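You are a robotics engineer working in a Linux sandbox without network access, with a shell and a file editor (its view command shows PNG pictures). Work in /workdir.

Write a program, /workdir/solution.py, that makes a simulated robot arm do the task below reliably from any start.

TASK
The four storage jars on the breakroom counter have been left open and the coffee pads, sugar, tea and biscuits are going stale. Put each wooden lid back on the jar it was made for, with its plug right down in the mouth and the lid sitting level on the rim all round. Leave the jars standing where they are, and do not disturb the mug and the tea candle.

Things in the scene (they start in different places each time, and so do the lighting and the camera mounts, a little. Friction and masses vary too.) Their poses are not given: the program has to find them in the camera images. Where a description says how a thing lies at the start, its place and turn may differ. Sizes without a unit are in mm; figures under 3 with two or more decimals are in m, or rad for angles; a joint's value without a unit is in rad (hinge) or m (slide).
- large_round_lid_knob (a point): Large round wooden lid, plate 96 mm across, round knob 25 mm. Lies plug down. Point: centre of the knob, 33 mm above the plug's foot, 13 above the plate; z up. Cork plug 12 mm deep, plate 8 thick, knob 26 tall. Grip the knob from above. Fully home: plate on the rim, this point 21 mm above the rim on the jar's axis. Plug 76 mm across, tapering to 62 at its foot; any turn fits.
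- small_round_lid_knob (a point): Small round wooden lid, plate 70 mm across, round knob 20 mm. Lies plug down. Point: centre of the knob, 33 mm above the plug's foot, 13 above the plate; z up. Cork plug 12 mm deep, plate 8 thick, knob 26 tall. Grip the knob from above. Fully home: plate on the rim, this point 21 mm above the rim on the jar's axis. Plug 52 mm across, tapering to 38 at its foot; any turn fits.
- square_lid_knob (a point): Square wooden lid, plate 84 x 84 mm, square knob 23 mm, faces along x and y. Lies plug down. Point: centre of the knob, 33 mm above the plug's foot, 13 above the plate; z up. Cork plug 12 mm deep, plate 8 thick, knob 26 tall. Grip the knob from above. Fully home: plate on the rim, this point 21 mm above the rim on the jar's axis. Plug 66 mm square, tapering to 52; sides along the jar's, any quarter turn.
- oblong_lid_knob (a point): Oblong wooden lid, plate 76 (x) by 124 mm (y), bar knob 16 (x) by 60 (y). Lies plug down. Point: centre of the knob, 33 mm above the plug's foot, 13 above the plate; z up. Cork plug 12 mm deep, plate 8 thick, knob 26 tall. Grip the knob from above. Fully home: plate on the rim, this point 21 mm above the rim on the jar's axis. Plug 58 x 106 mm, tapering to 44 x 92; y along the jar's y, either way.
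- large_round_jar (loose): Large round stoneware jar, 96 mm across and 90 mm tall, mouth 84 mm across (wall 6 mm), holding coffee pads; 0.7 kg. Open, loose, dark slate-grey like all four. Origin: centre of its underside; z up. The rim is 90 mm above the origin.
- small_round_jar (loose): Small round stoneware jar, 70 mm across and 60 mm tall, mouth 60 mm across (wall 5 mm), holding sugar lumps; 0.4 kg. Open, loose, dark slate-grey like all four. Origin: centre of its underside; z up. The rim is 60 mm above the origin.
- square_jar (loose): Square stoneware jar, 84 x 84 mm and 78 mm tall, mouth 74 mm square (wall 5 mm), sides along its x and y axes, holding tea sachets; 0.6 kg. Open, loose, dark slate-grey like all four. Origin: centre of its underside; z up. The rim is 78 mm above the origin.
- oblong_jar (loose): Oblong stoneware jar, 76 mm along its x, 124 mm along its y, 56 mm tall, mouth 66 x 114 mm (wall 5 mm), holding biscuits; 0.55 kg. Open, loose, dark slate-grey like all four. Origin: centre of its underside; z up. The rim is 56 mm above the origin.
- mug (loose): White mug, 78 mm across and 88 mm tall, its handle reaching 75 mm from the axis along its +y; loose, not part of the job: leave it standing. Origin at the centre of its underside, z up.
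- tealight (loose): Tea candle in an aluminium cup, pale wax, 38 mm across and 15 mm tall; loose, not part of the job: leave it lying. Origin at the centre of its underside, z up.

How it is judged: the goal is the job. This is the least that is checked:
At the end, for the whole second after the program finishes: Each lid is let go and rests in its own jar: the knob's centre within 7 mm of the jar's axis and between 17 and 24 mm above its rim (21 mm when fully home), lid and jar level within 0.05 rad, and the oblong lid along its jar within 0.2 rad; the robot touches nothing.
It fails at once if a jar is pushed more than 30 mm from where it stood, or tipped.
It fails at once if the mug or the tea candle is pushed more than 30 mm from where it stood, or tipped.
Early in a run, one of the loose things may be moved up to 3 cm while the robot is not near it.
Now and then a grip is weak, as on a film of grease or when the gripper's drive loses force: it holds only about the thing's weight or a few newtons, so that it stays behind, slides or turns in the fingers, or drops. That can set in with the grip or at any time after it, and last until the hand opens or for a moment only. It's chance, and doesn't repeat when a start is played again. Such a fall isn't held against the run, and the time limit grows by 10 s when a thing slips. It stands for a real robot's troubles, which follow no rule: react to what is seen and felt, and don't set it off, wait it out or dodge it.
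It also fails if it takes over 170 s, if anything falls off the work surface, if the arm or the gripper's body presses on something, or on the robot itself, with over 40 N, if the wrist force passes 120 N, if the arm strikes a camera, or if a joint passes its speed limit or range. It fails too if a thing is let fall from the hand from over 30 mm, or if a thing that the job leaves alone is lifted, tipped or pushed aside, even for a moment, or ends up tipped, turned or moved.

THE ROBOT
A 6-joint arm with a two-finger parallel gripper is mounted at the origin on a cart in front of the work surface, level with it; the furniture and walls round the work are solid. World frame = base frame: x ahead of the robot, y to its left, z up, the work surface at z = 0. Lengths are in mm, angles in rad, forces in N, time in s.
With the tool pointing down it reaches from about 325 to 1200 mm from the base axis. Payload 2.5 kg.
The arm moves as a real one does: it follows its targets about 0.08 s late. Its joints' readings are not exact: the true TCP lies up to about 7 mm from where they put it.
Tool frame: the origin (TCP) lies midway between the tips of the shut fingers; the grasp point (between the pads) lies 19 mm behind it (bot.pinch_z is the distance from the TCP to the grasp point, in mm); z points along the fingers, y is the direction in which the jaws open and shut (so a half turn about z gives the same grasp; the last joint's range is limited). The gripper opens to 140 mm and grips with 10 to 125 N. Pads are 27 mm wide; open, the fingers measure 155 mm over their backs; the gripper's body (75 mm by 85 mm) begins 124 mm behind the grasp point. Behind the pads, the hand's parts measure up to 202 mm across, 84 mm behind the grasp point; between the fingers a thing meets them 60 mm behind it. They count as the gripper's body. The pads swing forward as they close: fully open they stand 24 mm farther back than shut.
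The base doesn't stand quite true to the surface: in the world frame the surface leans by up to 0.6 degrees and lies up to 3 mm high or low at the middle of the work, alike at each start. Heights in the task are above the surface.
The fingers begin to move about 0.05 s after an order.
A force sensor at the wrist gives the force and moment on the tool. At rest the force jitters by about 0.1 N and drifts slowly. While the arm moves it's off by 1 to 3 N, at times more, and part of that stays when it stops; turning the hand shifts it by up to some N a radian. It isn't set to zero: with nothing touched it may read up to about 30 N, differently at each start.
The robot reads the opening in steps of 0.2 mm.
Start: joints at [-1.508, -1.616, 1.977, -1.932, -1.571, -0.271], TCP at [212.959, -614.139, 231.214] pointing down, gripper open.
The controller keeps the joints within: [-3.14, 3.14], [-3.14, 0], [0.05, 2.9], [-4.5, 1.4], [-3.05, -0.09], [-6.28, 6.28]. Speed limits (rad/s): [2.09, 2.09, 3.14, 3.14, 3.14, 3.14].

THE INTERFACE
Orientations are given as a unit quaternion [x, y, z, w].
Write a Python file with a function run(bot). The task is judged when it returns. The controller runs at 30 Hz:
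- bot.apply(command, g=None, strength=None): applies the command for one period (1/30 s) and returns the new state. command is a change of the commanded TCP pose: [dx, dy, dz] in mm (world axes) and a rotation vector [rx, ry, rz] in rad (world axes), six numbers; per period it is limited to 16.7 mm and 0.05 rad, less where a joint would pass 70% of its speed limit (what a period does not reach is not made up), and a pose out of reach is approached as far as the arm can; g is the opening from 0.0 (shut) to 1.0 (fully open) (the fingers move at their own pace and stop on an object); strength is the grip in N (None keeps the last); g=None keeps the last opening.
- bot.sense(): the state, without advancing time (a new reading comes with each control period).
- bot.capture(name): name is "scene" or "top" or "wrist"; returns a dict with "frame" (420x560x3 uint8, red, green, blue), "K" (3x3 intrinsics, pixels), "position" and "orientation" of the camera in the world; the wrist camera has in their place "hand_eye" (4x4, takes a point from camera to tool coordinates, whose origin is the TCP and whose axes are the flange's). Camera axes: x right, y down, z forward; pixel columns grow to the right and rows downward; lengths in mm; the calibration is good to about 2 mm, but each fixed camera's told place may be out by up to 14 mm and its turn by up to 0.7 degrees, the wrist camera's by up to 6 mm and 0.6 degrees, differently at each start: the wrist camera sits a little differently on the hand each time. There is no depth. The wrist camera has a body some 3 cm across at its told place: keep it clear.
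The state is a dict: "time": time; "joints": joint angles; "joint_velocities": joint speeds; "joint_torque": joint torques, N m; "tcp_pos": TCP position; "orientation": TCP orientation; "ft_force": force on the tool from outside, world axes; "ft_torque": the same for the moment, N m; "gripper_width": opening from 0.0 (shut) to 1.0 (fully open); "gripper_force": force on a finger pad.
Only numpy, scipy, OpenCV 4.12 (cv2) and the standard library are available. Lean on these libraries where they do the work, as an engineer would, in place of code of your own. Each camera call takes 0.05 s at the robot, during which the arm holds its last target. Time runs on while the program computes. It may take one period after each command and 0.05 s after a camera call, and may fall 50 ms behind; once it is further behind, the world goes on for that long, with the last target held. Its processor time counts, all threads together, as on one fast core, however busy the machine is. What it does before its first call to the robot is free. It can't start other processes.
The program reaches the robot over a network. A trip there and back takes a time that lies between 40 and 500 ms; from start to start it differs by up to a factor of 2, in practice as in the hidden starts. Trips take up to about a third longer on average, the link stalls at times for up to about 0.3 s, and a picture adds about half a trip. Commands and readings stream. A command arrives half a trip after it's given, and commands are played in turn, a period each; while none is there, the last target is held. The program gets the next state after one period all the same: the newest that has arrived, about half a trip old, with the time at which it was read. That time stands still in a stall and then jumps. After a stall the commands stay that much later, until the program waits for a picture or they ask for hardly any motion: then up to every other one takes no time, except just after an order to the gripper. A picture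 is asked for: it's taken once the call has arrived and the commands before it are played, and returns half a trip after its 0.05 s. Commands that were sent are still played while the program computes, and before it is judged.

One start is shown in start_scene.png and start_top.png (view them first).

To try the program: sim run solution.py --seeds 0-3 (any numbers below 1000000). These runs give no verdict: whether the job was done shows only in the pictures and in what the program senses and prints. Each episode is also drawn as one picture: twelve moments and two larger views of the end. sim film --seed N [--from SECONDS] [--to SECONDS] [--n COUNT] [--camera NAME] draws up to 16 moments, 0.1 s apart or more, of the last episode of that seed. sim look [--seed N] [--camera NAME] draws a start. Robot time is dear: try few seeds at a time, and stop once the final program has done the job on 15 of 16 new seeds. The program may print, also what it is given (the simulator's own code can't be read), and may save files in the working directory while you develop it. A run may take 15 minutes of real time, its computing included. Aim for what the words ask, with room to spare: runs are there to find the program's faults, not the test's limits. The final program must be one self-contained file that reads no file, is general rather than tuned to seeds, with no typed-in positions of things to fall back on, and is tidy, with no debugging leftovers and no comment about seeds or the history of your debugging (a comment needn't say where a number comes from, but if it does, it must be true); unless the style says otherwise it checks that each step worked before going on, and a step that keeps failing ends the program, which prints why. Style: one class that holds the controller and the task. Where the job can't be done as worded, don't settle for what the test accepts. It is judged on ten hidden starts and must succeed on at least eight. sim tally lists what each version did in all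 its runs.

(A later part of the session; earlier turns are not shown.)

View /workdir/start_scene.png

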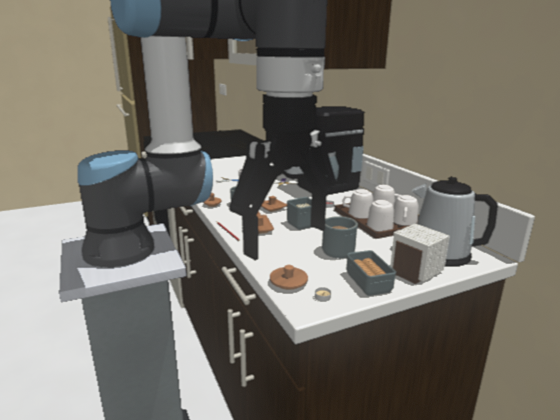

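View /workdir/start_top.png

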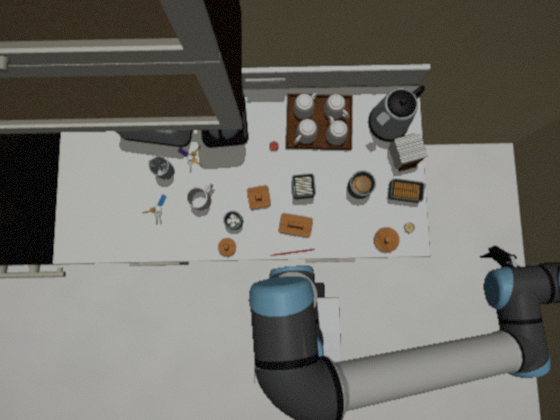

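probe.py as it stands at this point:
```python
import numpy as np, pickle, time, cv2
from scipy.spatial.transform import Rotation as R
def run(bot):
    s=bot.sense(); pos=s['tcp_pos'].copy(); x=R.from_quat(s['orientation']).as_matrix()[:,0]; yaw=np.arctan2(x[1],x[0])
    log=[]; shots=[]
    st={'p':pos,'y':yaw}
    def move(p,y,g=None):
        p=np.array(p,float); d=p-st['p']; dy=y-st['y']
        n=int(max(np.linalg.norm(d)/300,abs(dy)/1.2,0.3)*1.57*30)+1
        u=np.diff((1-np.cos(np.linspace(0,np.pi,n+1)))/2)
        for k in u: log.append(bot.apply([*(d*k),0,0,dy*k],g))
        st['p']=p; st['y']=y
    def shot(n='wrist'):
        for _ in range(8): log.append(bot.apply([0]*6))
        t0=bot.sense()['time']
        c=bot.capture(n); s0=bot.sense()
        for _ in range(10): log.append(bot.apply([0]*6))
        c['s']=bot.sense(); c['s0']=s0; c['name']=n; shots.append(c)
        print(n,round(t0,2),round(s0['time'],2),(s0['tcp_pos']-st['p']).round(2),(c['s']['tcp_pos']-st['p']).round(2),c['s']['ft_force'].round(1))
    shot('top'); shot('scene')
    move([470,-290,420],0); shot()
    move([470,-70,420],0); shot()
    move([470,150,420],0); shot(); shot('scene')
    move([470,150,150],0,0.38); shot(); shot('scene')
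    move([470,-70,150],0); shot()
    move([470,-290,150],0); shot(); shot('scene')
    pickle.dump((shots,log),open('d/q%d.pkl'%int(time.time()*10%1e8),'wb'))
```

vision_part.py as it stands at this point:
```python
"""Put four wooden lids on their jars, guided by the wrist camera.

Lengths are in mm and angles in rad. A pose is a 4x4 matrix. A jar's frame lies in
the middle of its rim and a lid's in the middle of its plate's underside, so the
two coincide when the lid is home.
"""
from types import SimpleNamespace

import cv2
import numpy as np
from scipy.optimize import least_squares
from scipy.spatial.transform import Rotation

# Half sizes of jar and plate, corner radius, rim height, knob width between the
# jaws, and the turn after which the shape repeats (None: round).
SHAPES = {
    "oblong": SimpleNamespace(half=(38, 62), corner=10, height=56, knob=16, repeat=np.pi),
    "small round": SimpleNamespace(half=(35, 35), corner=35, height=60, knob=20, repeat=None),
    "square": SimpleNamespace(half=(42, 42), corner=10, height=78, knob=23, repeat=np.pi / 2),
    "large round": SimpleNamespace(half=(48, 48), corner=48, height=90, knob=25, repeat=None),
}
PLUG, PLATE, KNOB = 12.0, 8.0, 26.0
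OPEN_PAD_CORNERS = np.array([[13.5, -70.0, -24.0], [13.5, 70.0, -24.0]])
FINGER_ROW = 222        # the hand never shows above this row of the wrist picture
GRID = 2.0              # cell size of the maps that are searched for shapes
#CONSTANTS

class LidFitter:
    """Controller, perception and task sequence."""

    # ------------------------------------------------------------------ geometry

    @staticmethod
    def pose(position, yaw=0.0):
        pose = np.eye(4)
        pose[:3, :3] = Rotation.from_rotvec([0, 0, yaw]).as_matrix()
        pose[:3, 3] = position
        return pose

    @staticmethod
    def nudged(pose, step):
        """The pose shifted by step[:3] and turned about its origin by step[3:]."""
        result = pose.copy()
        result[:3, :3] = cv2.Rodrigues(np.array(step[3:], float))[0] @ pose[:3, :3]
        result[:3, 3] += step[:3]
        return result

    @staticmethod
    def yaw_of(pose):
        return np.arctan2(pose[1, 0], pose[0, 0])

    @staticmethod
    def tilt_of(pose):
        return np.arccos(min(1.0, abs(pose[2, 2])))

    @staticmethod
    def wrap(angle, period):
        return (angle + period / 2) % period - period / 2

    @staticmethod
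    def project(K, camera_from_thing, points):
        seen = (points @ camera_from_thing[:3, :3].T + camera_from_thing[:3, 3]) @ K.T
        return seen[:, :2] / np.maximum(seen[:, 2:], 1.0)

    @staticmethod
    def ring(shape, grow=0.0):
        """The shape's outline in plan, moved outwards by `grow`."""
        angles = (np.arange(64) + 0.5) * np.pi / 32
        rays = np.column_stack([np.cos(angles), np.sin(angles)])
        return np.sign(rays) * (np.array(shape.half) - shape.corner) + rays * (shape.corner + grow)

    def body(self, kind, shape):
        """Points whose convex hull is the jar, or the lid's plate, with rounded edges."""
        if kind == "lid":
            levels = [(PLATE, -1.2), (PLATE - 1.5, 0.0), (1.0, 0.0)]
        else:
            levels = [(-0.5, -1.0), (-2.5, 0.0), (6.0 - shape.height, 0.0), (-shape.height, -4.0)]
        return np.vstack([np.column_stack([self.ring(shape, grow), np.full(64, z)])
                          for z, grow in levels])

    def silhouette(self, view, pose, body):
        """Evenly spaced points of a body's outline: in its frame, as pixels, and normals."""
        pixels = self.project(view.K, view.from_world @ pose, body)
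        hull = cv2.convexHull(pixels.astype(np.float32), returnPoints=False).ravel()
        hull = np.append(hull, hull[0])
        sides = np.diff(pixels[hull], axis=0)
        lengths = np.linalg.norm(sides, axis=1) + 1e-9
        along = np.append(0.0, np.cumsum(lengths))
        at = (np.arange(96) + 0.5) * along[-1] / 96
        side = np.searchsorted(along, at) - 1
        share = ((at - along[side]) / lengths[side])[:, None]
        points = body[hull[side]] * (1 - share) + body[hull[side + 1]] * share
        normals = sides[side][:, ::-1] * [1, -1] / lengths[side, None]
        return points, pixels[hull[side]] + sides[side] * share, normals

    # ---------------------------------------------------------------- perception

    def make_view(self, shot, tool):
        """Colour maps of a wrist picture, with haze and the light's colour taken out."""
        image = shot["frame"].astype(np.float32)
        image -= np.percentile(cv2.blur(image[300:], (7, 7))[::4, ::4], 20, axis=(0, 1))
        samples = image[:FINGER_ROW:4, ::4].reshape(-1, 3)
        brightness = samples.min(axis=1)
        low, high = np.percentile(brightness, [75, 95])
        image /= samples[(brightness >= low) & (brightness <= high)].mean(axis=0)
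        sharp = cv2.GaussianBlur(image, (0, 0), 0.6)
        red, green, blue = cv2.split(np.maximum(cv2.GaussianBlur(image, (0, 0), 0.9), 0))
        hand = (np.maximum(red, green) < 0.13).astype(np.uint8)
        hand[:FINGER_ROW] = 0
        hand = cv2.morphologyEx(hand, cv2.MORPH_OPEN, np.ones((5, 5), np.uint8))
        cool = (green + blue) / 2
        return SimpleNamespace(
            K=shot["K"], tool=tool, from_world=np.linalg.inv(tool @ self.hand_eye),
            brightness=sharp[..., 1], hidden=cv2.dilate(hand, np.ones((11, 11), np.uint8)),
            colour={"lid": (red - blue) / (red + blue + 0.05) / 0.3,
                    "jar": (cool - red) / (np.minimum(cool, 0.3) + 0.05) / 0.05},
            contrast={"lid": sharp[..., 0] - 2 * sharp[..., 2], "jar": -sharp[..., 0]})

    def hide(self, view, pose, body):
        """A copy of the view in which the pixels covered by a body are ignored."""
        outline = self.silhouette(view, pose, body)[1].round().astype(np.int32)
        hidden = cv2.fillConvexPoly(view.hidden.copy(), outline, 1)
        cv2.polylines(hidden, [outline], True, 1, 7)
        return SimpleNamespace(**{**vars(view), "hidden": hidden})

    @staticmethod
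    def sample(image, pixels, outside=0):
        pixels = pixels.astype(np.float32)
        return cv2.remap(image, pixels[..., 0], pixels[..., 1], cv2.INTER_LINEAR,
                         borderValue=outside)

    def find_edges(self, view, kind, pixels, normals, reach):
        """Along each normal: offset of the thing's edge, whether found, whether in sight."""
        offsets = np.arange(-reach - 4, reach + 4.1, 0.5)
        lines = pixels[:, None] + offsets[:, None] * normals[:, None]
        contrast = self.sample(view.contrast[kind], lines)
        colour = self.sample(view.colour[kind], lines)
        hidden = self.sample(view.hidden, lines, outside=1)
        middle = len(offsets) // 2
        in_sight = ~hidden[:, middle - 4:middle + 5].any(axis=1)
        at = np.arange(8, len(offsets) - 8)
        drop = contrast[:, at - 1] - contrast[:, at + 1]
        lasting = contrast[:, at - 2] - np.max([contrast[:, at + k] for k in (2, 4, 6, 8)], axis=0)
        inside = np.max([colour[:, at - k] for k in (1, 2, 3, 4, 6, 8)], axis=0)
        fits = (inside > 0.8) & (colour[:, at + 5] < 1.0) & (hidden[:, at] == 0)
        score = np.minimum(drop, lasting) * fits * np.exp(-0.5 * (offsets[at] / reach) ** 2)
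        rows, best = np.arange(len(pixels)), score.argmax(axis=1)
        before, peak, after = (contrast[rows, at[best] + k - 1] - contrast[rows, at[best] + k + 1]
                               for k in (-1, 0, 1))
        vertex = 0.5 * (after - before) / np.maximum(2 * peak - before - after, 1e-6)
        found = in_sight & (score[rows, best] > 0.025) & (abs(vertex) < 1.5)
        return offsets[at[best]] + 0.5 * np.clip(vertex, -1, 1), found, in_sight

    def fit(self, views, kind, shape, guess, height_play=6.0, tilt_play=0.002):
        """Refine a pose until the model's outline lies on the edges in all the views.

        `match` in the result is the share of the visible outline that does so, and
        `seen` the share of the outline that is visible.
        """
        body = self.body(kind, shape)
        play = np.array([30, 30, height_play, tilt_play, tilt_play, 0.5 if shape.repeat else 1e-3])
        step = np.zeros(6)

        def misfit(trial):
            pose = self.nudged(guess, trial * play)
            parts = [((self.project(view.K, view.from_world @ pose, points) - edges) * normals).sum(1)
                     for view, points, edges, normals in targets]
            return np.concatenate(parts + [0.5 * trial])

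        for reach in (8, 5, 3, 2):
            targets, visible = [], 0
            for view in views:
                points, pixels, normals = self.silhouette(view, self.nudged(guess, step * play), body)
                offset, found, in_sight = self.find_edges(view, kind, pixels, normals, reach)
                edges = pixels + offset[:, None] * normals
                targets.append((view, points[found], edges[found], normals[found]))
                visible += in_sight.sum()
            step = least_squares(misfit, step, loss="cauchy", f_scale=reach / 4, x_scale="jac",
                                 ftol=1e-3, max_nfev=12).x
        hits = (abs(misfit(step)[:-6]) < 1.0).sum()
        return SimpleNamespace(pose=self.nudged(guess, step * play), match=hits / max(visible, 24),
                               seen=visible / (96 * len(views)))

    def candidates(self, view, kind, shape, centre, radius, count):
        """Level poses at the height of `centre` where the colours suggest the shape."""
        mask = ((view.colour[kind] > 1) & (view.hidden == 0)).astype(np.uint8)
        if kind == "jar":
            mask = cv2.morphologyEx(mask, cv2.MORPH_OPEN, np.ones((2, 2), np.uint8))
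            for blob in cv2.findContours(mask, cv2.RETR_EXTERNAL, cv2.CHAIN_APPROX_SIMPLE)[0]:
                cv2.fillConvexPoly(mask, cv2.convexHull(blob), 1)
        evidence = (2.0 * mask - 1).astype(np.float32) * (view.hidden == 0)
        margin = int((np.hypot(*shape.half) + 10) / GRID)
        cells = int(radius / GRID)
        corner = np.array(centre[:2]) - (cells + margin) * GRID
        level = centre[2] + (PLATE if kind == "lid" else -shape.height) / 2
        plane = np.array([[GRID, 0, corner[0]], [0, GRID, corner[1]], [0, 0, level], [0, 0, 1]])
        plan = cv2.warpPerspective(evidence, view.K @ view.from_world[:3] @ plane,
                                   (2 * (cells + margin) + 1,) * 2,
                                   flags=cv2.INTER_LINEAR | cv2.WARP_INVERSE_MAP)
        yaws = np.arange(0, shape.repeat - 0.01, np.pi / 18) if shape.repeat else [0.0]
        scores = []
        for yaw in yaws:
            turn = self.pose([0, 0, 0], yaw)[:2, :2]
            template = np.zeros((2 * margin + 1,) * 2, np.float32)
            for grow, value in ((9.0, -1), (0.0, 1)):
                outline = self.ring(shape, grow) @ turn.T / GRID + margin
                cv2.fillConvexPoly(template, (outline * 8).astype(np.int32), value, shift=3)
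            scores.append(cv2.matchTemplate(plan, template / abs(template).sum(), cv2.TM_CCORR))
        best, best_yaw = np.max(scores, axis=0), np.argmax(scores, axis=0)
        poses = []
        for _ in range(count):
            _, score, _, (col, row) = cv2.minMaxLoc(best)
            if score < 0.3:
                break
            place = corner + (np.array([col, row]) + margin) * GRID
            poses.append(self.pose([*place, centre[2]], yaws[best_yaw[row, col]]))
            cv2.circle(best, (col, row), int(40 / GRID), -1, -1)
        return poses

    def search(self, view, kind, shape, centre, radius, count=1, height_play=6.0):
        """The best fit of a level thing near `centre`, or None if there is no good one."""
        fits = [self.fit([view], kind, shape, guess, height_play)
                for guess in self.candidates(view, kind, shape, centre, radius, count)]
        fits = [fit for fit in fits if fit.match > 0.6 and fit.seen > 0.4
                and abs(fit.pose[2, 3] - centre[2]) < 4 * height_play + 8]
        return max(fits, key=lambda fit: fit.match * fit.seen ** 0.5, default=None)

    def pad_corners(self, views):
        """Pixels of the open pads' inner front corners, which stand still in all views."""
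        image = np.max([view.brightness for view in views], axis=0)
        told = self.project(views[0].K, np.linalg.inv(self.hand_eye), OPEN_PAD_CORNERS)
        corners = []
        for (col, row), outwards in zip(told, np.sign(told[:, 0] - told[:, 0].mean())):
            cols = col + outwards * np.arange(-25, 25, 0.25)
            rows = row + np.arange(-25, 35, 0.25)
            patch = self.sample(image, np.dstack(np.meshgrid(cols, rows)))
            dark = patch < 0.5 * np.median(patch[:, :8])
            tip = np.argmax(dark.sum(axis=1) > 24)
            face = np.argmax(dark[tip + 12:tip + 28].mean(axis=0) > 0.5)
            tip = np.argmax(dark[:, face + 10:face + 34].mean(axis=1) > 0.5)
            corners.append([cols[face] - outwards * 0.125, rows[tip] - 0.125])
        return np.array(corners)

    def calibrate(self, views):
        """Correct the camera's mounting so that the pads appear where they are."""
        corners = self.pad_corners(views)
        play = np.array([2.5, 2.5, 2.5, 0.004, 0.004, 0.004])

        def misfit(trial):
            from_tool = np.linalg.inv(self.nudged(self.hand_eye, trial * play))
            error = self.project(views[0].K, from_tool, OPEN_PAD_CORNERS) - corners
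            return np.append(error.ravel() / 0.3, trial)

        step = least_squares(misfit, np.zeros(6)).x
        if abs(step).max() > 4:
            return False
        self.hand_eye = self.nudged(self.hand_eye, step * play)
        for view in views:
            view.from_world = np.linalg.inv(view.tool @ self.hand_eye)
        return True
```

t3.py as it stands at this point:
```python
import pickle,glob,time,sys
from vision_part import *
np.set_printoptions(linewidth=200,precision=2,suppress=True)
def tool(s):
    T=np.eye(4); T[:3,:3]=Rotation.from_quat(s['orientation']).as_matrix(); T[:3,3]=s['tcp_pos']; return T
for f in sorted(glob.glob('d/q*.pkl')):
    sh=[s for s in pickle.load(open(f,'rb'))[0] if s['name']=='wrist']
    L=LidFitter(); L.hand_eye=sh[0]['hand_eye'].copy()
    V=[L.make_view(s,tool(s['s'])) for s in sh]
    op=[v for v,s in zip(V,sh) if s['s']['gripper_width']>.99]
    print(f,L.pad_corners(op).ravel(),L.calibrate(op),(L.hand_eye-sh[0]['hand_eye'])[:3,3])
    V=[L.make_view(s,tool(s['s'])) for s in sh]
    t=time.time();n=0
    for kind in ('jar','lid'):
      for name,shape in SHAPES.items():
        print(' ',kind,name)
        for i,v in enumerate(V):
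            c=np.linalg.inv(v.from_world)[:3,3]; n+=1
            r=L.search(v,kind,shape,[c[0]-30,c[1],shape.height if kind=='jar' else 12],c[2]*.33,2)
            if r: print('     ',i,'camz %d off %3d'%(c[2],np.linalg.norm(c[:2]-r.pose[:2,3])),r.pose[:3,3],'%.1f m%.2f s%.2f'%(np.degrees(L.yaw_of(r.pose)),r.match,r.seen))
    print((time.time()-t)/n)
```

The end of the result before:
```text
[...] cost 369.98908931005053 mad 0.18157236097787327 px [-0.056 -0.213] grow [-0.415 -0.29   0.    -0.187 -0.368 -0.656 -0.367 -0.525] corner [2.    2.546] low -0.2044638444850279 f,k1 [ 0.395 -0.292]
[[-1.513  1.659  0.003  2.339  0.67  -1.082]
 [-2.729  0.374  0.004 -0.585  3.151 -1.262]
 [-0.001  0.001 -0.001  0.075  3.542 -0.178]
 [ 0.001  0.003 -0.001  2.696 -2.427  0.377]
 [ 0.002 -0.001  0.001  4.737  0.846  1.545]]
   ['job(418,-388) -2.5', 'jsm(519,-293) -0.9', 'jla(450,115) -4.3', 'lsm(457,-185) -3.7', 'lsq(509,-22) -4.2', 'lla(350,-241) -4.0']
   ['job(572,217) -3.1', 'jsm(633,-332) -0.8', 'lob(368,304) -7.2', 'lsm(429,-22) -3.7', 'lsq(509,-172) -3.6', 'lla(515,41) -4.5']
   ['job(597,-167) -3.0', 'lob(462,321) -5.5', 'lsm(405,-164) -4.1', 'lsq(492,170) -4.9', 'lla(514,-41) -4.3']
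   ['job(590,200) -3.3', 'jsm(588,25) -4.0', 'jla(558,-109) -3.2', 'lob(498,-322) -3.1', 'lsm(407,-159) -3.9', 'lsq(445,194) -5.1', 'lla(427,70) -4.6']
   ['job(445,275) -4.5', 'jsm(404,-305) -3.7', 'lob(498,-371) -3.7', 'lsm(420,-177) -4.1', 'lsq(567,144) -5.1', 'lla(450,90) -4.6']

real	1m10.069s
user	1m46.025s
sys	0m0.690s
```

```bash
cd /workdir; python3 - <<'E'
s=open('probe.py').read()
a=s.index("    shot('top')"); b=s.index("    pickle.dump")
s=s[:a]+"""    move([400,0,380],0)
    for _ in range(20): bot.apply([0,0,0,0,-0.025,0])
    shot(); move([400,200,380],0); shot(); move([400,100,250],0); shot()
    for _ in range(20): bot.apply([0,0,0,0,0.025,0])
    move([520,150,100+50],0,.3); shot('top'); shot('scene'); shot()
"""+s[b:].replace('d/q','d/c')
open('probe.py','w').write(s)
E
sim run probe.py --seeds 13 | head -2
python3 -c "
import cv2,numpy as np,pickle,glob
sh,_=pickle.load(open(glob.glob('d/c*.pkl')[0],'rb'))
up=lambda i:cv2.resize((255*(i[...,::-1]/255.)**.6).astype('uint8'),None,fx=1.5,fy=1.5,interpolation=cv2.INTER_CUBIC)
I=[up(s['frame']) for s in sh]
cv2.imwrite('d/w1.png',np.vstack([np.hstack(I[i:i+2]) for i in (0,2,4)]))
"
```

View /workdir/d/w1.png

```text
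seed 13: ran (15.05 s)
  peaks (forces smoothed over 0.04 s; joint_speed as a share of its limit): {'wrist_N': 2.33, 'joint_speed': 0.7}
```

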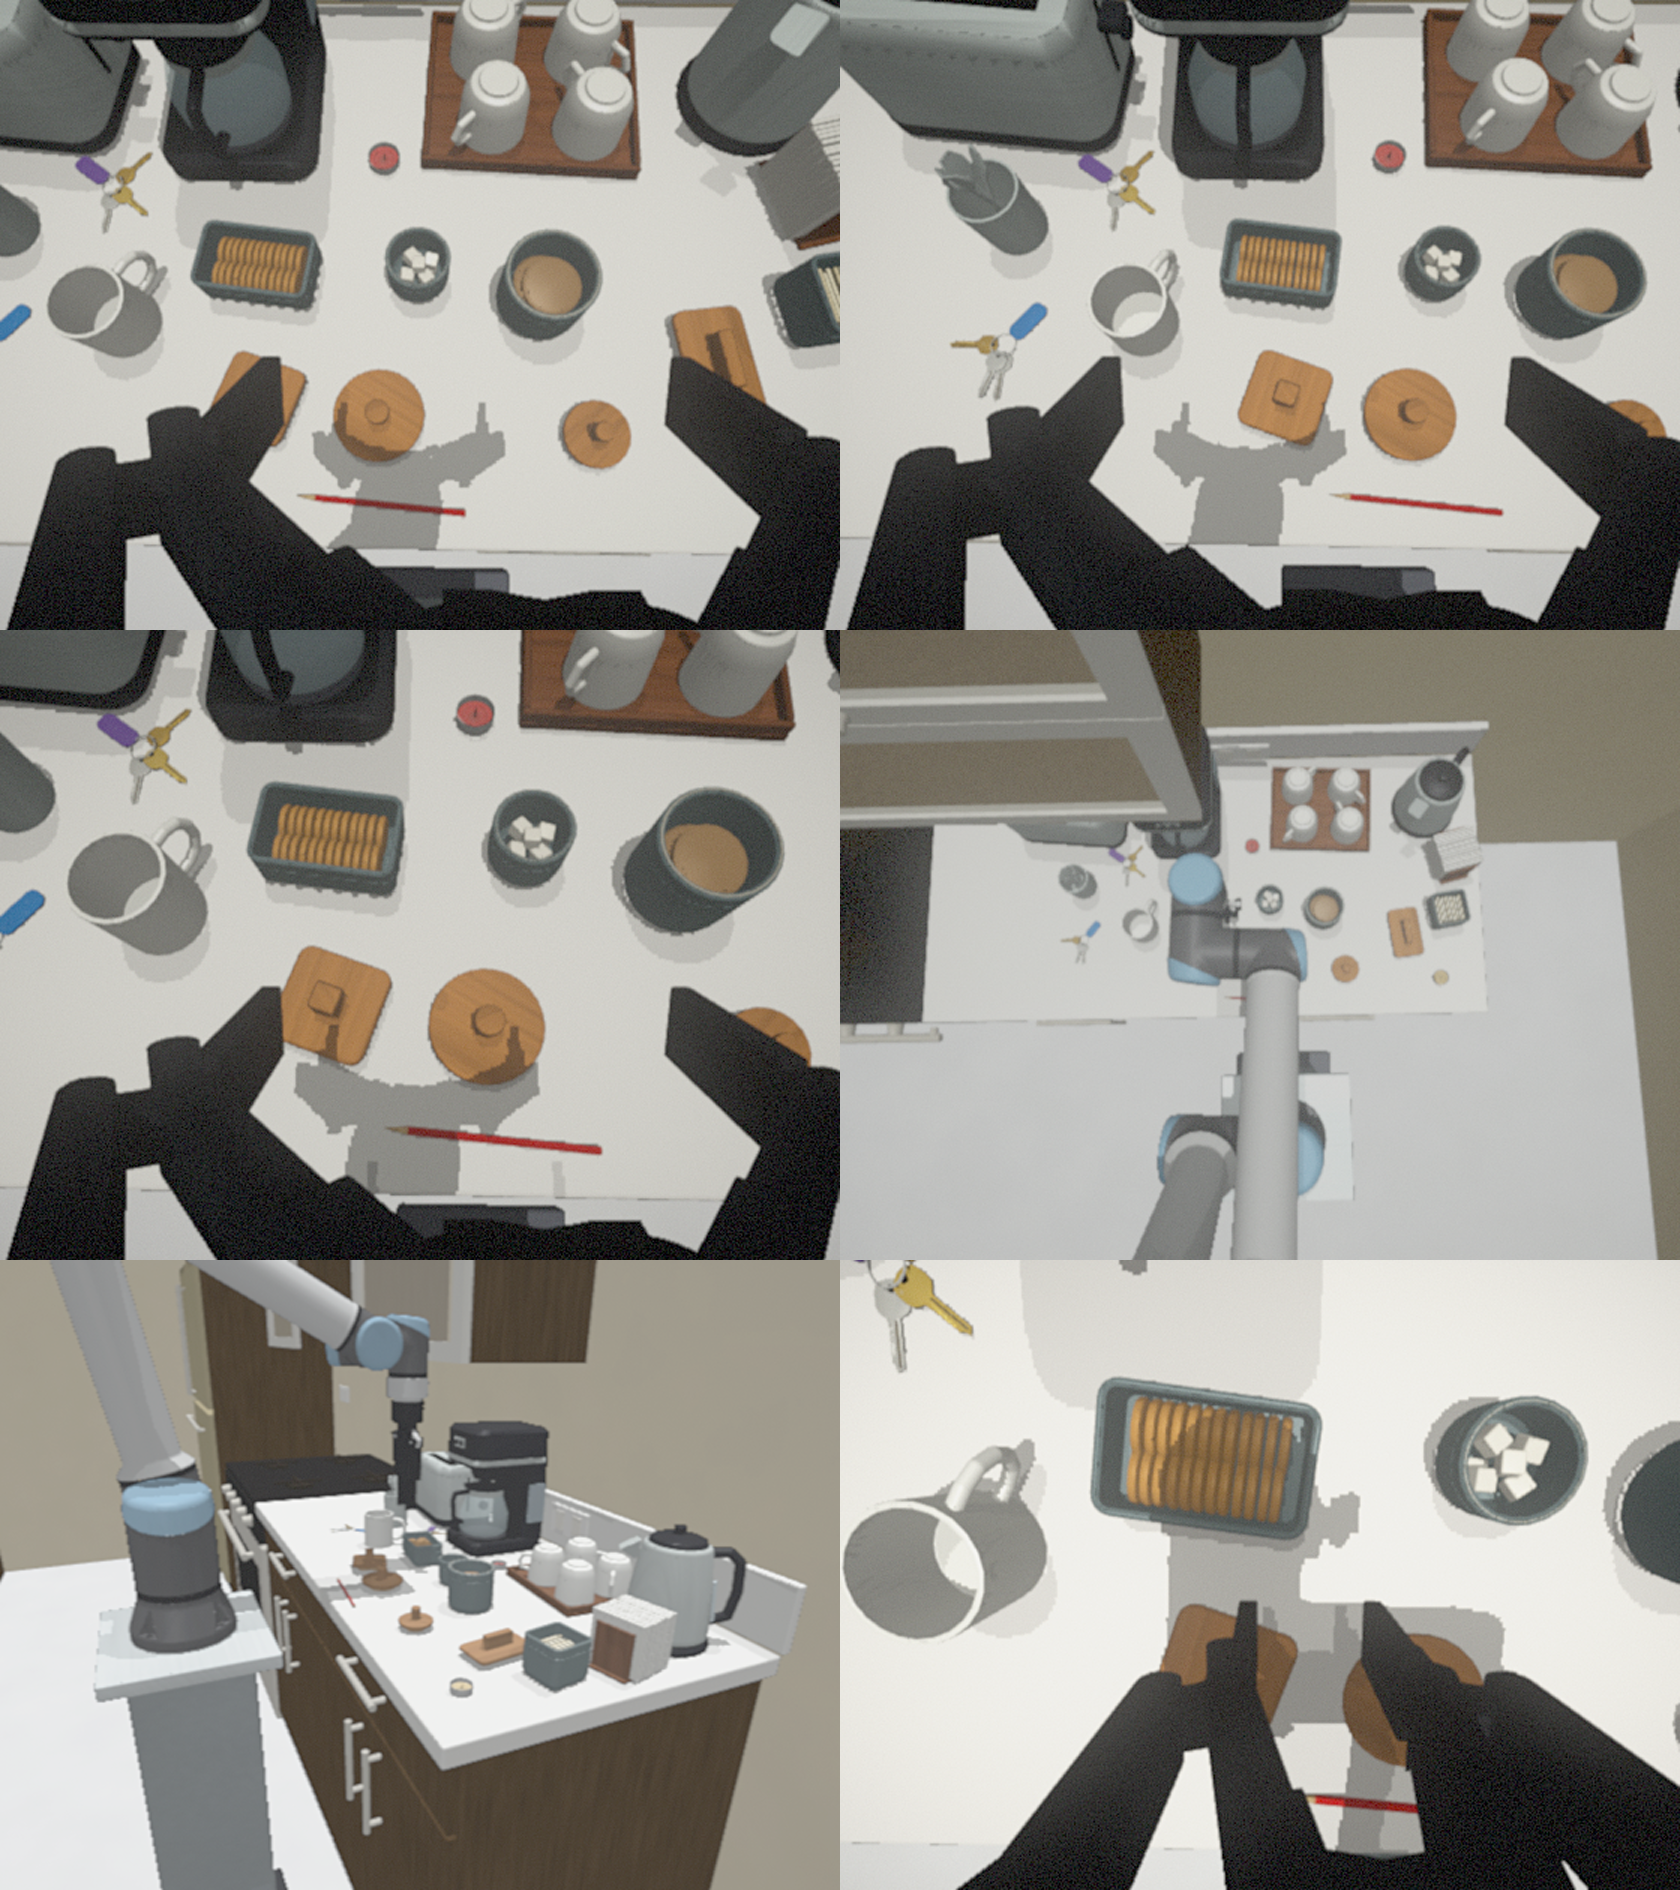

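```bash
cd /workdir; python3 - <<'E'
s=open('vision_part.py').read()
s=s.replace("corner=10","corner=12").replace("[[13.5, -70.0, -24.0], [13.5, 70.0, -24.0]]","[[12.0, -70.0, -24.0], [12.0, 70.0, -24.0]]")
s=s.replace("levels = [(PLATE, -1.2), (PLATE - 1.5, 0.0), (1.0, 0.0)]","levels = [(PLATE, -1.8), (PLATE - 1.5, -0.5), (1.0, -0.5)]")
s=s.replace("levels = [(-0.5, -1.0), (-2.5, 0.0), (6.0 - shape.height, 0.0), (-shape.height, -4.0)]","levels = [(-0.5, -1.6), (-2.5, -0.6), (6 - shape.height, -0.9), (-shape.height, -5.0)]")
s=s.replace('''PLUG, PLATE, KNOB = 12.0, 8.0, 26.0
OPEN_PAD_CORNERS = np.array([[12.0, -70.0, -24.0], [12.0, 70.0, -24.0]])
''','''PLUG, PLATE, KNOB = 12.0, 8.0, 26.0
MUG_HEIGHT = 88.0

# Camera
OPEN_PAD_CORNERS = np.array([[12.0, -70.0, -24.0], [12.0, 70.0, -24.0]])    # tool frame
''')
s=s.replace("#CONSTANTS\n",'''SURVEY_SPOTS = [(470, -290, 420), (470, -70, 420), (470, 150, 420)]
JAR_AHEAD = 95.0        # a jar this far ahead of the tool shows past the lid in the hand

# Arm and hand
RATE = 30
SPEED, TURN_SPEED, TILT_SPEED = 300.0, 1.2, 0.4
MIN_REACH = 335.0
CUPBOARD_CORNER = np.array([655.0, 148.0])      # the wall cupboard fills x and y beyond this
WRIST_ROOM, WRIST_LEVER = 62.0, 340.0           # room kept to it, and height above the TCP
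FULL_OPENING = 140.0
GRIP_FORCE, TOUCH_FORCE, BUMP_FORCE = 30.0, 5.0, 30.0
TIP_HEIGHT = PLATE + 5.0                        # fingertips in the frame of a gripped lid
TRIES = 5

''')
s=s.replace('''    """Controller, perception and task sequence."""
''','''    """Controller, perception and task sequence. A step that fails raises RuntimeError."""

    def __init__(self, bot):
        self.bot = bot
        self.state = bot.sense()
        self.goal = self.aim_of(self.tool())    # x, y, z, tilt about x and y, yaw
        self.opening = FULL_OPENING
        self.rest_force = self.state["ft_force"]
        self.hand_eye = None
        self.jars, self.lids = {}, {}
        self.closed = set()
        self.held = None                        # shape of the lid in the hand
        self.lost_at = None                     # where the tool was when a lid got away
''')
a=s.index("    def search("); b=s.index("    def pad_corners")
s=s[:a]+'''    def at_height(self, view, pose, height):
        """The pose moved along the line of sight to the given height."""
        sight = pose[:3, 3] - np.linalg.inv(view.from_world)[:3, 3]
        return self.nudged(pose, [*(sight * (height - pose[2, 3]) / sight[2]), 0, 0, 0])

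    def search(self, view, kind, shape, centre, radius, count=1, below=10.0):
        """The best fit of a level thing near `centre`, or None if there is no good one."""
        fits = []
        for guess in self.candidates(view, kind, shape, centre, radius, count):
            rough = self.fit([view], kind, shape, guess, reaches=(8, 5, 3))
            if rough.match > 0.35:
                fits.append(self.fit([view], kind, shape, self.at_height(view, rough.pose, centre[2]),
                                     reaches=(3, 2, 2)))
        fits = [fit for fit in fits if fit.match > 0.55 and fit.seen > 0.4
                and -below < fit.pose[2, 3] - centre[2] < 12]
        return max(fits, key=self.merit, default=None)

    @staticmethod
    def merit(fit):
        return fit.match * fit.seen ** 0.5

'''+s[b:]
s=s.replace("guess, height_play=6.0, tilt_play=0.002):","guess, height_play=6.0, tilt_play=0.002,\n            reaches=(8, 5, 3, 2)):").replace("for reach in (8, 5, 3, 2):","for reach in reaches:")
s=s.replace('''        if abs(step).max() > 4:
            return False
''','''        if abs(step).max() > 4:
            raise RuntimeError("the fingertips are not where the wrist camera should see them")
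''').replace('''self.hand_eye)
        return True
''','''self.hand_eye)
''')
s+='''
    # ---------------------------------------------------------------- controller

    def tool(self):
        """The tool's pose as last read."""
        pose = self.pose(self.state["tcp_pos"])
        pose[:3, :3] = Rotation.from_quat(self.state["orientation"]).as_matrix()
        return pose

    def aim_of(self, tool, near_yaw=0.0):
        """A tool pose as x, y, z, tilt about x and y, and the yaw nearest to `near_yaw`."""
        axis = np.cross([0, 0, -1], tool[:3, 2])
        tilt = axis / np.sinc(self.tilt_of(tool) / np.pi)
        yaw = self.yaw_of(self.nudged(tool, [0, 0, 0, *-tilt]))
        return np.array([*tool[:3, 3], *tilt[:2], near_yaw + self.wrap(yaw - near_yaw, 2 * np.pi)])

    def tool_at(self, aim):
        """The tool pose for an aim, leaning the wrist away from the cupboard where needed."""
        away = np.minimum(aim[:2] - CUPBOARD_CORNER, -1e-6)
        gap = np.linalg.norm(away)
        lean = np.cross([0, 0, 1], [*away / gap, 0]) * max(0.0, WRIST_ROOM - gap) / WRIST_LEVER
        down = self.pose(aim[:3], aim[5]) @ np.diag([1.0, -1.0, -1.0, 1.0])
        return self.nudged(down, [0, 0, 0, *(aim[3:5] + lean[:2]), 0])

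    def step(self, aim):
        """Command one control period."""
        old, new = self.tool_at(self.goal), self.tool_at(aim)
        turn = Rotation.from_matrix(new[:3, :3] @ old[:3, :3].T).as_rotvec()
        self.state = self.bot.apply([*(new[:3, 3] - old[:3, 3]), *turn],
                                    g=self.opening / FULL_OPENING, strength=GRIP_FORCE)
        self.goal = np.array(aim, float)
        if self.held and self.width() < self.held.knob - 6:
            self.held, self.lost_at = None, self.state["tcp_pos"].copy()

    def width(self):
        return self.state["gripper_width"] * FULL_OPENING

    def force(self):
        return self.state["ft_force"] - self.rest_force

    def arrived(self):
        return (np.linalg.norm(self.state["tcp_pos"] - self.goal[:3]) < 0.3
                and abs(self.state["joint_velocities"]).max() < 0.01)

    def hold(self, periods):
        for _ in range(periods):
            self.step(self.goal)

    def wait_for(self, condition, seconds=2.5):
        for _ in range(int(seconds * RATE)):
            if condition():
                return True
            self.step(self.goal)
        return False

    def settle(self):
        """Wait for the arm to reach its goal, making up for motion that it left out."""
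        for _ in range(3):
            if self.wait_for(self.arrived):
                return
            goal, self.goal = self.goal, self.aim_of(self.tool(), self.goal[5])
            self.move(goal, SPEED / 3)
        raise RuntimeError(f"the arm does not reach {self.goal[:3].round()}")

    def move(self, aim, speed=SPEED, guarded=True):
        """Move smoothly in a line, skirting the base; back off if the hand bumps something."""
        start = self.goal
        change = np.array(aim, float) - start
        cruise = max(np.linalg.norm(change[:3]) / speed, abs(change[5]) / TURN_SPEED,
                     np.linalg.norm(change[3:5]) / TILT_SPEED, 0.02)
        periods = int((cruise + min(0.35, cruise + 0.1)) * RATE) + 1
        ramp = min(0.35 * RATE, periods / 2)
        ticks = np.arange(periods) + 0.5
        pace = np.sin(np.pi / 2 * np.minimum(1, np.minimum(ticks, ticks[::-1]) / ramp)) ** 2
        for share in np.cumsum(pace) / pace.sum():
            point = start + share * change
            point[:2] *= max(1.0, MIN_REACH / np.linalg.norm(point[:2]))
            self.step(point)
            if guarded and np.linalg.norm(self.force()) > BUMP_FORCE:
                where = self.state["tcp_pos"]
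                back = min(1.0, (np.linalg.norm(point[:3] - where) + 10)
                           / (np.linalg.norm(point[:3] - start[:3]) + 1e-6))
                self.move(point + back * (start - point), speed, guarded=False)
                raise RuntimeError(f"the hand bumped into something at {where.round()}")

    def rise(self, height):
        if height > self.goal[2]:
            self.move([*self.goal[:2], height, *self.goal[3:]], SPEED / 2, guarded=False)

    def go_above(self, place, yaw, height):
        self.rise(min(height, self.travel_height()))
        self.move([*place[:2], height, 0, 0, yaw])

    def feel_down(self, aim, unsure, beyond):
        """Descend to `aim`, and at most `beyond` past it; return the distance left at a touch.

        The readings come late, so the command is kept only a little ahead of them, and
        least of all within `unsure` of the aim. Stops early if a held lid gets away.
        """
        start, held = self.goal, self.held
        length = np.linalg.norm(aim[:3] - start[:3])
        heading = (aim - start) / length
        sent = 0.0
        for _ in range(20 * RATE):
            reached = (self.state["tcp_pos"] - start[:3]) @ heading[:3]
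            left = length - reached
            touched = -self.force() @ heading[:3] > TOUCH_FORCE * (1 if left < 3 * unsure else 2)
            if touched or self.held is not held:
                self.step(start + heading * max(reached, sent - 8))
                return left
            if left < 0.2 - beyond:
                return left
            lead = np.clip(left - unsure, 1.0, 8.0 if held else 25.0)
            sent = max(sent, min(sent + 3.0, reached + lead, length + beyond))
            self.step(start + heading * sent)
        raise RuntimeError("the arm does not follow its descent")

    def look(self):
        """A wrist picture taken with the arm at rest."""
        self.hold(7)
        shot = self.bot.capture("wrist")
        self.hold(1)
        if not self.arrived():
            self.settle()
            shot = self.bot.capture("wrist")
        if self.hand_eye is None:
            self.hand_eye = np.array(shot["hand_eye"], float)
        self.rest_force = self.state["ft_force"]
        return self.make_view(shot, self.tool())

    def open_hand(self, shape):
        self.held, self.opening = None, shape.knob + 26.0
        if not self.wait_for(lambda: abs(self.width() - self.opening) < 3):
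            raise RuntimeError("the hand does not open")

    # ---------------------------------------------------------------------- task

    def travel_height(self):
        """Tool height at which a carried lid clears the mug and every jar."""
        tops = [shape.height + (PLATE + KNOB) * (name in self.closed)
                for name, shape in SHAPES.items()]
        return max(MUG_HEIGHT, *tops) + 20 + PLUG + TIP_HEIGHT

    def survey(self):
        """Calibrate the camera and find every jar and lid from high above the counter."""
        views = []
        for spot in SURVEY_SPOTS:
            self.move([*spot, 0, 0, 0])
            views.append(self.look())
        self.calibrate(views)
        for kind, found in (("jar", self.jars), ("lid", self.lids)):
            for name, shape in SHAPES.items():
                height = shape.height if kind == "jar" else PLUG
                # From this far a jar in shadow may show only its mouth, and so seem lower.
                sightings = [(self.search(view, kind, shape, [*view.tool[:2, 3], height], 220,
                                          count=2, below=70 if kind == "jar" else 25), view)
                             for view in views]
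                sightings = [sighting for sighting in sightings if sighting[0]]
                if not sightings:
                    raise RuntimeError(f"the {name} {kind} is nowhere to be seen")
                fit, view = max(sightings, key=lambda sighting: self.merit(sighting[0]))
                found[name] = self.at_height(view, fit.pose, height)
                views = [self.hide(view, found[name], self.body(kind, shape)) for view in views]

    def tool_yaws(self, shape, pose):
        """The tool yaws at which the jaws suit a lid lying at `pose`."""
        turns = np.arange(0, 2 * np.pi - 0.01, shape.repeat or np.pi / 12)
        return self.wrap(self.yaw_of(pose) + np.pi / 2 + turns, 2 * np.pi)

    def nearest_yaw(self, shape, pose, wanted):
        if not shape.repeat:
            return wanted
        return wanted + self.wrap(self.tool_yaws(shape, pose)[0] - wanted, shape.repeat)

    def viewpoint(self, name, yaw):
        return self.jars[name][:2, 3] - JAR_AHEAD * np.array([np.cos(yaw), np.sin(yaw)])

    def placing_yaw(self, name):
        """The yaw that lets the jar be viewed from over open counter, with room for the camera."""
        shape, jar = SHAPES[name], self.jars[name][:2, 3]
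        others = [pose[:2, 3] for things in (self.jars, self.lids)
                  for other, pose in things.items() if other != name]

        def cost(yaw):
            spot = self.viewpoint(name, yaw)
            camera = (self.pose([*jar, 0], yaw) @ [self.hand_eye[0, 3], 0, 0, 1])[:2]
            off_counter = max(0, 350 - spot[0]) + max(0, -420 - spot[1]) + max(0, spot[0] - 590)
            near_appliances = max(0, camera[0] - 635) * (camera[1] > 90)
            crowding = sum(max(0, 100 - np.linalg.norm(spot - other)) for other in others)
            detour = np.linalg.norm(spot - self.lids[name][:2, 3])
            return 5 * off_counter + 2 * near_appliances + crowding + 0.15 * detour + 15 * abs(yaw)

        return min(self.tool_yaws(shape, self.jars[name]), key=cost)

    def sight_lid(self, name, yaw):
        """Measure a lid that lies on the counter from right above; False if it is not there."""
        shape = SHAPES[name]
        for _ in range(3):
            expected = self.lids[name]
            self.go_above(expected[:2, 3], self.nearest_yaw(shape, expected, yaw),
                          self.travel_height())
            fit = self.search(self.look(), "lid", shape, [*expected[:2, 3], PLUG], 50)
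            if not fit or fit.match < 0.75:
                return False
            self.lids[name] = fit.pose
            if np.linalg.norm(fit.pose[:2, 3] - self.goal[:2]) < 15:
                return True
        return False

    def hunt_lid(self, name, around):
        """Find a lid that has fallen, at any height and tilt, in two views."""
        shape = SHAPES[name]
        for height, radius in ((230, 120), (400, 260)):
            x = np.clip(around[0] - 20, 360, 540)
            views = []
            for side in (-1, 1):
                self.go_above([x, around[1] + side * height / 4], 0.0, height)
                view = self.look()
                for other in self.closed:
                    view = self.hide(view, self.jars[other], self.body("lid", SHAPES[other]))
                views.append(view)
            fits = []
            for level in (PLUG, 50, 90):
                for view in views:
                    for guess in self.candidates(view, "lid", shape, [*around[:2], level], radius, 3):
                        fits.append(self.fit(views, "lid", shape, guess, 30, 0.2, (14, 8, 4, 2)))
            for rough in sorted(fits, key=self.merit)[-2:]:
                for tilt in ((0.35, 0), (-0.35, 0), (0, 0.35), (0, -0.35)):
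                    guess = self.nudged(rough.pose, [0, 0, 0, *tilt, 0])
                    fits.append(self.fit(views, "lid", shape, guess, 30, 0.2))
            fits = [fit for fit in fits if fit.match > 0.65 and fit.seen > 0.45
                    and 0 < fit.pose[2, 3] < 125]
            if fits:
                self.lids[name] = max(fits, key=self.merit).pose
                return
        raise RuntimeError("the lid is nowhere to be seen")

    def pick(self, name, yaw):
        """Grip a lid's knob, along the lid's own axis, and lift it."""
        shape, lid = SHAPES[name], self.lids[name]
        if self.tilt_of(lid) > 0.7:
            raise RuntimeError("the lid lies too steeply to be gripped by its knob")
        flip = np.diag([1.0, -1.0, -1.0, 1.0])
        grip = self.aim_of(lid @ self.pose([0, 0, TIP_HEIGHT], np.pi / 2) @ flip)
        grip[5] = yaw + self.wrap(grip[5] - yaw, shape.repeat) if shape.repeat else yaw
        if self.tilt_of(lid) < 0.05:
            grip[3:5] = 0
        clear = grip + [*lid[:3, 2] * (KNOB + 10), 0, 0, 0]
        if np.linalg.norm(clear[:2] - self.goal[:2]) > 15 or abs(clear[5] - self.goal[5]) > 0.2:
            self.move([*clear[:2], max(clear[2], self.travel_height()), *clear[3:]])
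        self.move(clear, SPEED / 2)
        self.wait_for(lambda: self.state["tcp_pos"][2] < clear[2] + 5)
        if self.feel_down(grip, unsure=0.0, beyond=0.0) > 5:
            raise RuntimeError("the fingers met something on the way to the knob")
        for self.opening in np.linspace(self.opening, 0, 12):
            self.step(self.goal)
        self.wait_for(lambda: self.width() < shape.knob + 4, 1.5)
        self.hold(4)
        if abs(self.width() - shape.knob) > 4:
            raise RuntimeError(f"the fingers closed to {self.width():.0f} mm, not on the knob")
        self.held = shape
        in_hand = np.linalg.inv(self.tool()) @ lid
        in_hand[1, 3] = 0.0
        self.rise(max(self.travel_height(), clear[2]))
        return in_hand

    def check_hold(self, view, shape, in_hand):
        """The lid's pose in the tool frame as the picture shows it."""
        if not self.held:
            raise RuntimeError("the lid slipped out of the fingers")
        guess = view.tool @ in_hand
        fit = self.fit([view], "lid", shape, guess, 8, 0.03)
        if fit.match < 0.7:
            guesses = [self.nudged(guess, [0, 0, -sag, *view.tool[:3, 1] * swing])
                       for sag in (0, 10) for swing in (-0.3, 0, 0.3)]
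            fit = max((self.fit([view], "lid", shape, guess, 8, 0.1) for guess in guesses),
                      key=self.merit)
        if fit.match < 0.6 or self.tilt_of(fit.pose) > 0.2:
            raise RuntimeError("the lid has turned in the fingers")
        return np.linalg.inv(view.tool) @ fit.pose

    def sight_jar(self, name, yaw, in_hand):
        """Measure the jar and the carried lid in one picture, so that camera errors cancel."""
        shape = SHAPES[name]
        for _ in range(3):
            yaw = self.nearest_yaw(shape, self.jars[name], yaw)
            expected = self.jars[name][:2, 3]
            self.go_above(self.viewpoint(name, yaw), yaw, self.travel_height())
            view = self.look()
            in_hand = self.check_hold(view, shape, in_hand)
            view = self.hide(view, view.tool @ in_hand, self.body("lid", shape))
            fit = self.search(view, "jar", shape, [*expected, shape.height], 45)
            if not fit:
                self.jars[name] = self.nudged(self.jars[name],
                                              [*-15 * view.tool[:2, 0], 0, 0, 0, 0])
                continue
            self.jars[name] = fit.pose
            if np.linalg.norm(fit.pose[:2, 3] - expected) < 14:
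                return in_hand
        raise RuntimeError("the jar cannot be made out")

    def aim_for(self, shape, in_hand, target):
        """The aim that brings the lid in the hand to `target`, with the tool upright."""
        aim = np.array([*target[:3, 3], 0, 0, self.goal[5]])
        if shape.repeat:
            lid = self.tool_at(aim) @ in_hand
            aim[5] += self.wrap(self.yaw_of(target) - self.yaw_of(lid), shape.repeat)
        aim[:3] += target[:3, 3] - (self.tool_at(aim) @ in_hand)[:3, 3]
        return aim

    def set_down(self, shape, in_hand, target):
        """Lower the lid until it bears on its support; return how far short it stopped."""
        aim = self.aim_for(shape, in_hand, target)
        self.move([*aim[:2], *self.goal[2:5], aim[5]])
        rock = self.tilt_of(self.tool_at(aim) @ in_hand) * max(shape.half)
        return self.feel_down(aim, unsure=3.0 + rock, beyond=4.0) - rock

    def place(self, name, in_hand):
        shape, jar = SHAPES[name], self.jars[name]
        aim = self.aim_for(shape, in_hand, jar)
        self.go_above(aim, aim[5], self.travel_height())
        in_hand = self.check_hold(self.look(), shape, in_hand)
        short = self.set_down(shape, in_hand, jar)
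        if not self.held:
            raise RuntimeError("the lid slipped out of the fingers")
        if short > 18:
            raise RuntimeError(f"the lid stopped {short:.0f} mm above its seat")
        self.lids[name] = jar
        self.open_hand(shape)

    def is_home(self, name, lid):
        shape, jar = SHAPES[name], self.jars[name]
        offset = lid[:3, 3] - jar[:3, 3]
        twist = self.wrap(self.yaw_of(lid) - self.yaw_of(jar), shape.repeat) if shape.repeat else 0
        return (np.linalg.norm(offset[:2]) < 5.5 and abs(offset[2]) < 3.5
                and self.tilt_of(lid) < 0.04 and abs(twist) < 0.13)

    def inspect(self, name):
        """Check from above and from one side that the lid sits level in its jar."""
        shape, jar = SHAPES[name], self.jars[name]
        yaw = self.goal[5]
        self.go_above(jar[:2, 3], yaw, self.travel_height())
        views = [self.look()]
        self.go_above(self.viewpoint(name, yaw), yaw, self.travel_height())
        views.append(self.look())
        fit = self.fit(views, "lid", shape, jar, 6, 0.1)
        return fit.match > 0.65 and self.is_home(name, fit.pose)

    def free_hand(self, name, in_hand):
        """After a failed step: put a lid still held back where it lay, and lift the open hand."""
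        shape = SHAPES[name]
        if self.held:
            aim = self.aim_for(shape, in_hand, self.lids[name])
            self.go_above(aim, aim[5], self.travel_height())
            self.settle()
            if self.held:
                self.set_down(shape, in_hand, self.lids[name])
        self.open_hand(shape)
        self.rise(self.travel_height())

    def close_jar(self, name):
        shape = SHAPES[name]
        for _ in range(TRIES):
            in_hand = None
            try:
                self.opening = shape.knob + 26.0
                lid = self.lids[name]
                around, self.lost_at = self.lost_at, None
                if around is not None and np.linalg.norm(around[:2] - lid[:2, 3]) > 30:
                    self.hunt_lid(name, around)
                elif lid[2, 3] > 2 * PLUG or not self.sight_lid(name, self.placing_yaw(name)):
                    self.hunt_lid(name, lid[:3, 3])
                if self.lids[name] is not lid and np.linalg.norm(
                        self.lids[name][:3, 3] - self.jars[name][:3, 3]) < 9 and self.inspect(name):
                    return
                yaw = self.placing_yaw(name)
                in_hand = self.pick(name, yaw)
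                in_hand = self.sight_jar(name, yaw, in_hand)
                self.place(name, in_hand)
                if self.inspect(name):
                    return
                raise RuntimeError("the lid does not sit home")
            except RuntimeError as error:
                reason = error
                print(f"{name} lid: {reason}")
                self.free_hand(name, in_hand)
        raise RuntimeError(f"the {name} lid failed {TRIES} times, last because {reason}")

    def run(self):
        try:
            self.survey()
            for name in SHAPES:
                self.close_jar(name)
                self.closed.add(name)
                print(f"{name} lid: home at {self.state['time']:.0f} s")
        except RuntimeError as error:
            print(f"Stopped: {error}")


def run(bot):
    LidFitter(bot).run()
'''
open('solution.py','w').write(s)
E
cat > hooks.py <<'E'

import pickle, time as _t
np.set_printoptions(linewidth=200,precision=1,suppress=True)
class Dev(LidFitter):
    def __init__(s,bot):
        s.log=[];s.shots=[];s.fits=[]; super().__init__(bot)
    def p(s,*a): print('%.1f'%s.state['time'],*a)
    def d(s,P): return '%s y%.1f t%.1f'%(P[:3,3],np.degrees(s.yaw_of(P)),np.degrees(s.tilt_of(P)))
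    def step(s,aim):
        super().step(aim); st=s.state
        s.log.append([st['time'],*st['tcp_pos'],*s.goal[:3],*s.force(),s.width(),st['gripper_force'],s.opening])
    def make_view(s,shot,tool):
        s.shots.append((shot,tool,s.state['time'],s.hand_eye.copy())); return super().make_view(shot,tool)
    def fit(s,*a,**k):
        s.last=super().fit(*a,**k); return s.last
    def q(s): return 'm%.2f s%.2f'%(s.last.match,s.last.seen)
    def survey(s):
        super().survey(); s.p('survey',(s.hand_eye-s.shots[0][0]['hand_eye'])[:3,3],[P[:2,3].round().tolist() for P in [*s.jars.values(),*s.lids.values()]])
    def sight_lid(s,n,y):
        r=super().sight_lid(n,y); s.p(' lid',r,s.d(s.lids[n]),s.q(),'yaw %.0f'%np.degrees(s.goal[5])); return r
    def hunt_lid(s,n,a):
        super().hunt_lid(n,a); s.p(' HUNT',a,s.d(s.lids[n]))
    def check_hold(s,v,sh,ih):
        r=super().check_hold(v,sh,ih); s.p(' hold',s.d(r),s.q(),'w%.1f f%.1f'%(s.width(),s.state['gripper_force'])); return r
    def sight_jar(s,n,y,ih):
        r=super().sight_jar(n,y,ih); s.p(' jar',s.d(s.jars[n]),s.q()); return r
    def feel_down(s,aim,unsure,beyond):
        r=super().feel_down(aim,unsure,beyond)
        if beyond or r>1: s.p(' feel left %.1f'%r,s.force())
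        return r
    def is_home(s,n,lid):
        r=super().is_home(n,lid); s.p(' home',r,lid[:3,3]-s.jars[n][:3,3],s.d(lid),s.q()); return r
def run(bot):
    D=Dev(bot)
    try: D.run()
    finally:
        f='d/r%d.pkl'%int(_t.time()%1e6); print(f); pickle.dump((D.shots,np.array(D.log),D.jars,D.lids),open(f,'wb'))
E
cat > dev.sh <<'E'
cat solution.py hooks.py > dev.py; sim run dev.py --seeds $1
E
sh dev.sh 2
```

```text
seed 2: ran (125.18 s, 2.79 s of it while the program computed)
  peaks (forces smoothed over 0.04 s; joint_speed as a share of its limit): {'wrist_N': 13.36, 'joint_speed': 0.44}
  printed:
    6.1 survey [ 2.2 -0.8 -1. ] [[415.0, -389.0], [517.0, -294.0], [615.0, -154.0], [447.0, 116.0], [390.0, 294.0], [457.0, -189.0], [497.0, -55.0], [352.0, -243.0]]
    9.2  lid True [388.1 297.    7.3] y69.8 t0.1 m0.99 s0.84 yaw -20
    16.2  hold [-0.6  0.1 13. ] y-90.0 t1.4 m0.64 s0.57 w14.6 f29.6
    16.2  jar [ 415.7 -385.6   58. ] y31.7 t0.0 m1.00 s0.69
    17.7  hold [-0.4  0.  12.5] y-89.9 t0.6 m1.00 s0.66 w14.6 f29.6
    24.0  feel left -3.8 [-0.8  1.   6.3]
    27.6  home False [-0.6 -0.3 -4.6] [ 415.2 -385.9   53.4] y31.8 t1.1 m0.94 s0.84
    oblong lid: the lid does not sit home
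    31.0  HUNT [ 415.7 -385.6   58. ] [ 414.8 -387.1   53.5] y31.7 t0.9
    34.2  home False [-1.  -1.1 -4.9] [ 414.8 -386.7   53.1] y31.7 t0.4 m0.99 s0.90
    40.2  hold [-0.9 -0.1 12.1] y-90.0 t1.6 m0.66 s0.58 w14.6 f30.4
    40.2  jar [ 415.6 -385.5   57.9] y31.7 t0.0 m1.00 s0.71
    41.7  hold [-0.7 -0.  12.2] y-89.9 t1.1 m0.97 s0.66 w14.6 f30.4
    48.3  feel left -3.5 [-0.6  1.1  8. ]
    51.8  home False [-0.6 -0.4 -4.5] [ 415.  -385.9   53.5] y31.8 t1.1 m0.96 s0.84
    oblong lid: the lid does not sit home
    55.2  HUNT [ 415.6 -385.5   57.9] [ 414.6 -387.1   53.4] y31.7 t0.9
    58.4  home False [-1.  -1.2 -4.9] [ 414.6 -386.7   53.1] y31.7 t0.4 m0.99 s0.90
    64.3  hold [-0.7 -0.1 11.6] y-90.0 t3.1 m0.62 s0.58 w14.6 f30.3
    64.3  jar [ 415.7 -385.6   58. ] y31.6 t0.0 m0.99 s0.71
    65.8  hold [-0.5 -0.1 11.6] y-90.0 t2.5 m0.97 s0.66 w14.6 f30.3
    72.4  feel left -2.9 [-0.  1.  6.]
    76.0  home False [-0.6 -0.5 -4.5] [ 415.2 -386.2   53.4] y31.8 t1.2 m0.99 s0.84
    oblong lid: the lid does not sit home
    79.4  HUNT [ 415.7 -385.6   58. ] [ 414.7 -387.4   53.5] y31.6 t1.0
    82.6  home False [-1.  -1.4 -4.9] [ 414.7 -387.    53.1] y31.6 t0.4 m0.99 s0.90
    88.4  hold [-0.7 -0.  12.7] y-90.0 t0.7 m0.67 s0.59 w14.6 f30.3
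    88.4  jar [ 415.7 -385.5   57.9] y31.6 t0.0 m0.99 s0.70
    89.9  hold [-0.6 -0.  12.6] y-89.9 t0.7 m0.98 s0.66 w14.6 f30.3
    96.0  feel left -3.8 [-0.   0.3  1.2]
    99.6  home False [-0.6 -0.4 -4.5] [ 415.1 -385.9   53.4] y31.8 t0.9 m0.96 s0.84
    oblong lid: the lid does not sit home
    103.0  HUNT [ 415.7 -385.5   57.9] [ 414.7 -387.1   53.5] y31.6 t0.9
    106.3  home False [-1.  -1.2 -4.9] [ 414.7 -386.7   53.1] y31.7 t0.4 m0.99 s0.90
    112.2  hold [-0.9 -0.1 12.5] y-89.9 t1.0 m0.65 s0.59 w14.6 f30.3
    112.2  jar [ 415.7 -385.5   58. ] y31.7 t0.0 m0.97 s0.70
    113.7  hold [-0.7 -0.  12.5] y-89.9 t0.6 m0.98 s0.66 w14.6 f30.3
    120.0  feel left -3.8 [-0.5  0.3  4.7]
    123.6  home False [-0.6 -0.4 -4.6] [ 415.1 -385.9   53.4] y31.8 t1.0 m0.95 s0.84
    oblong lid: the lid does not sit home
    Stopped: the oblong lid failed 5 times, last because the lid does not sit home
    d/r222600.pkl
seed 2 drawn, picture: /workdir/pics/film_8_2.png
1 run
```

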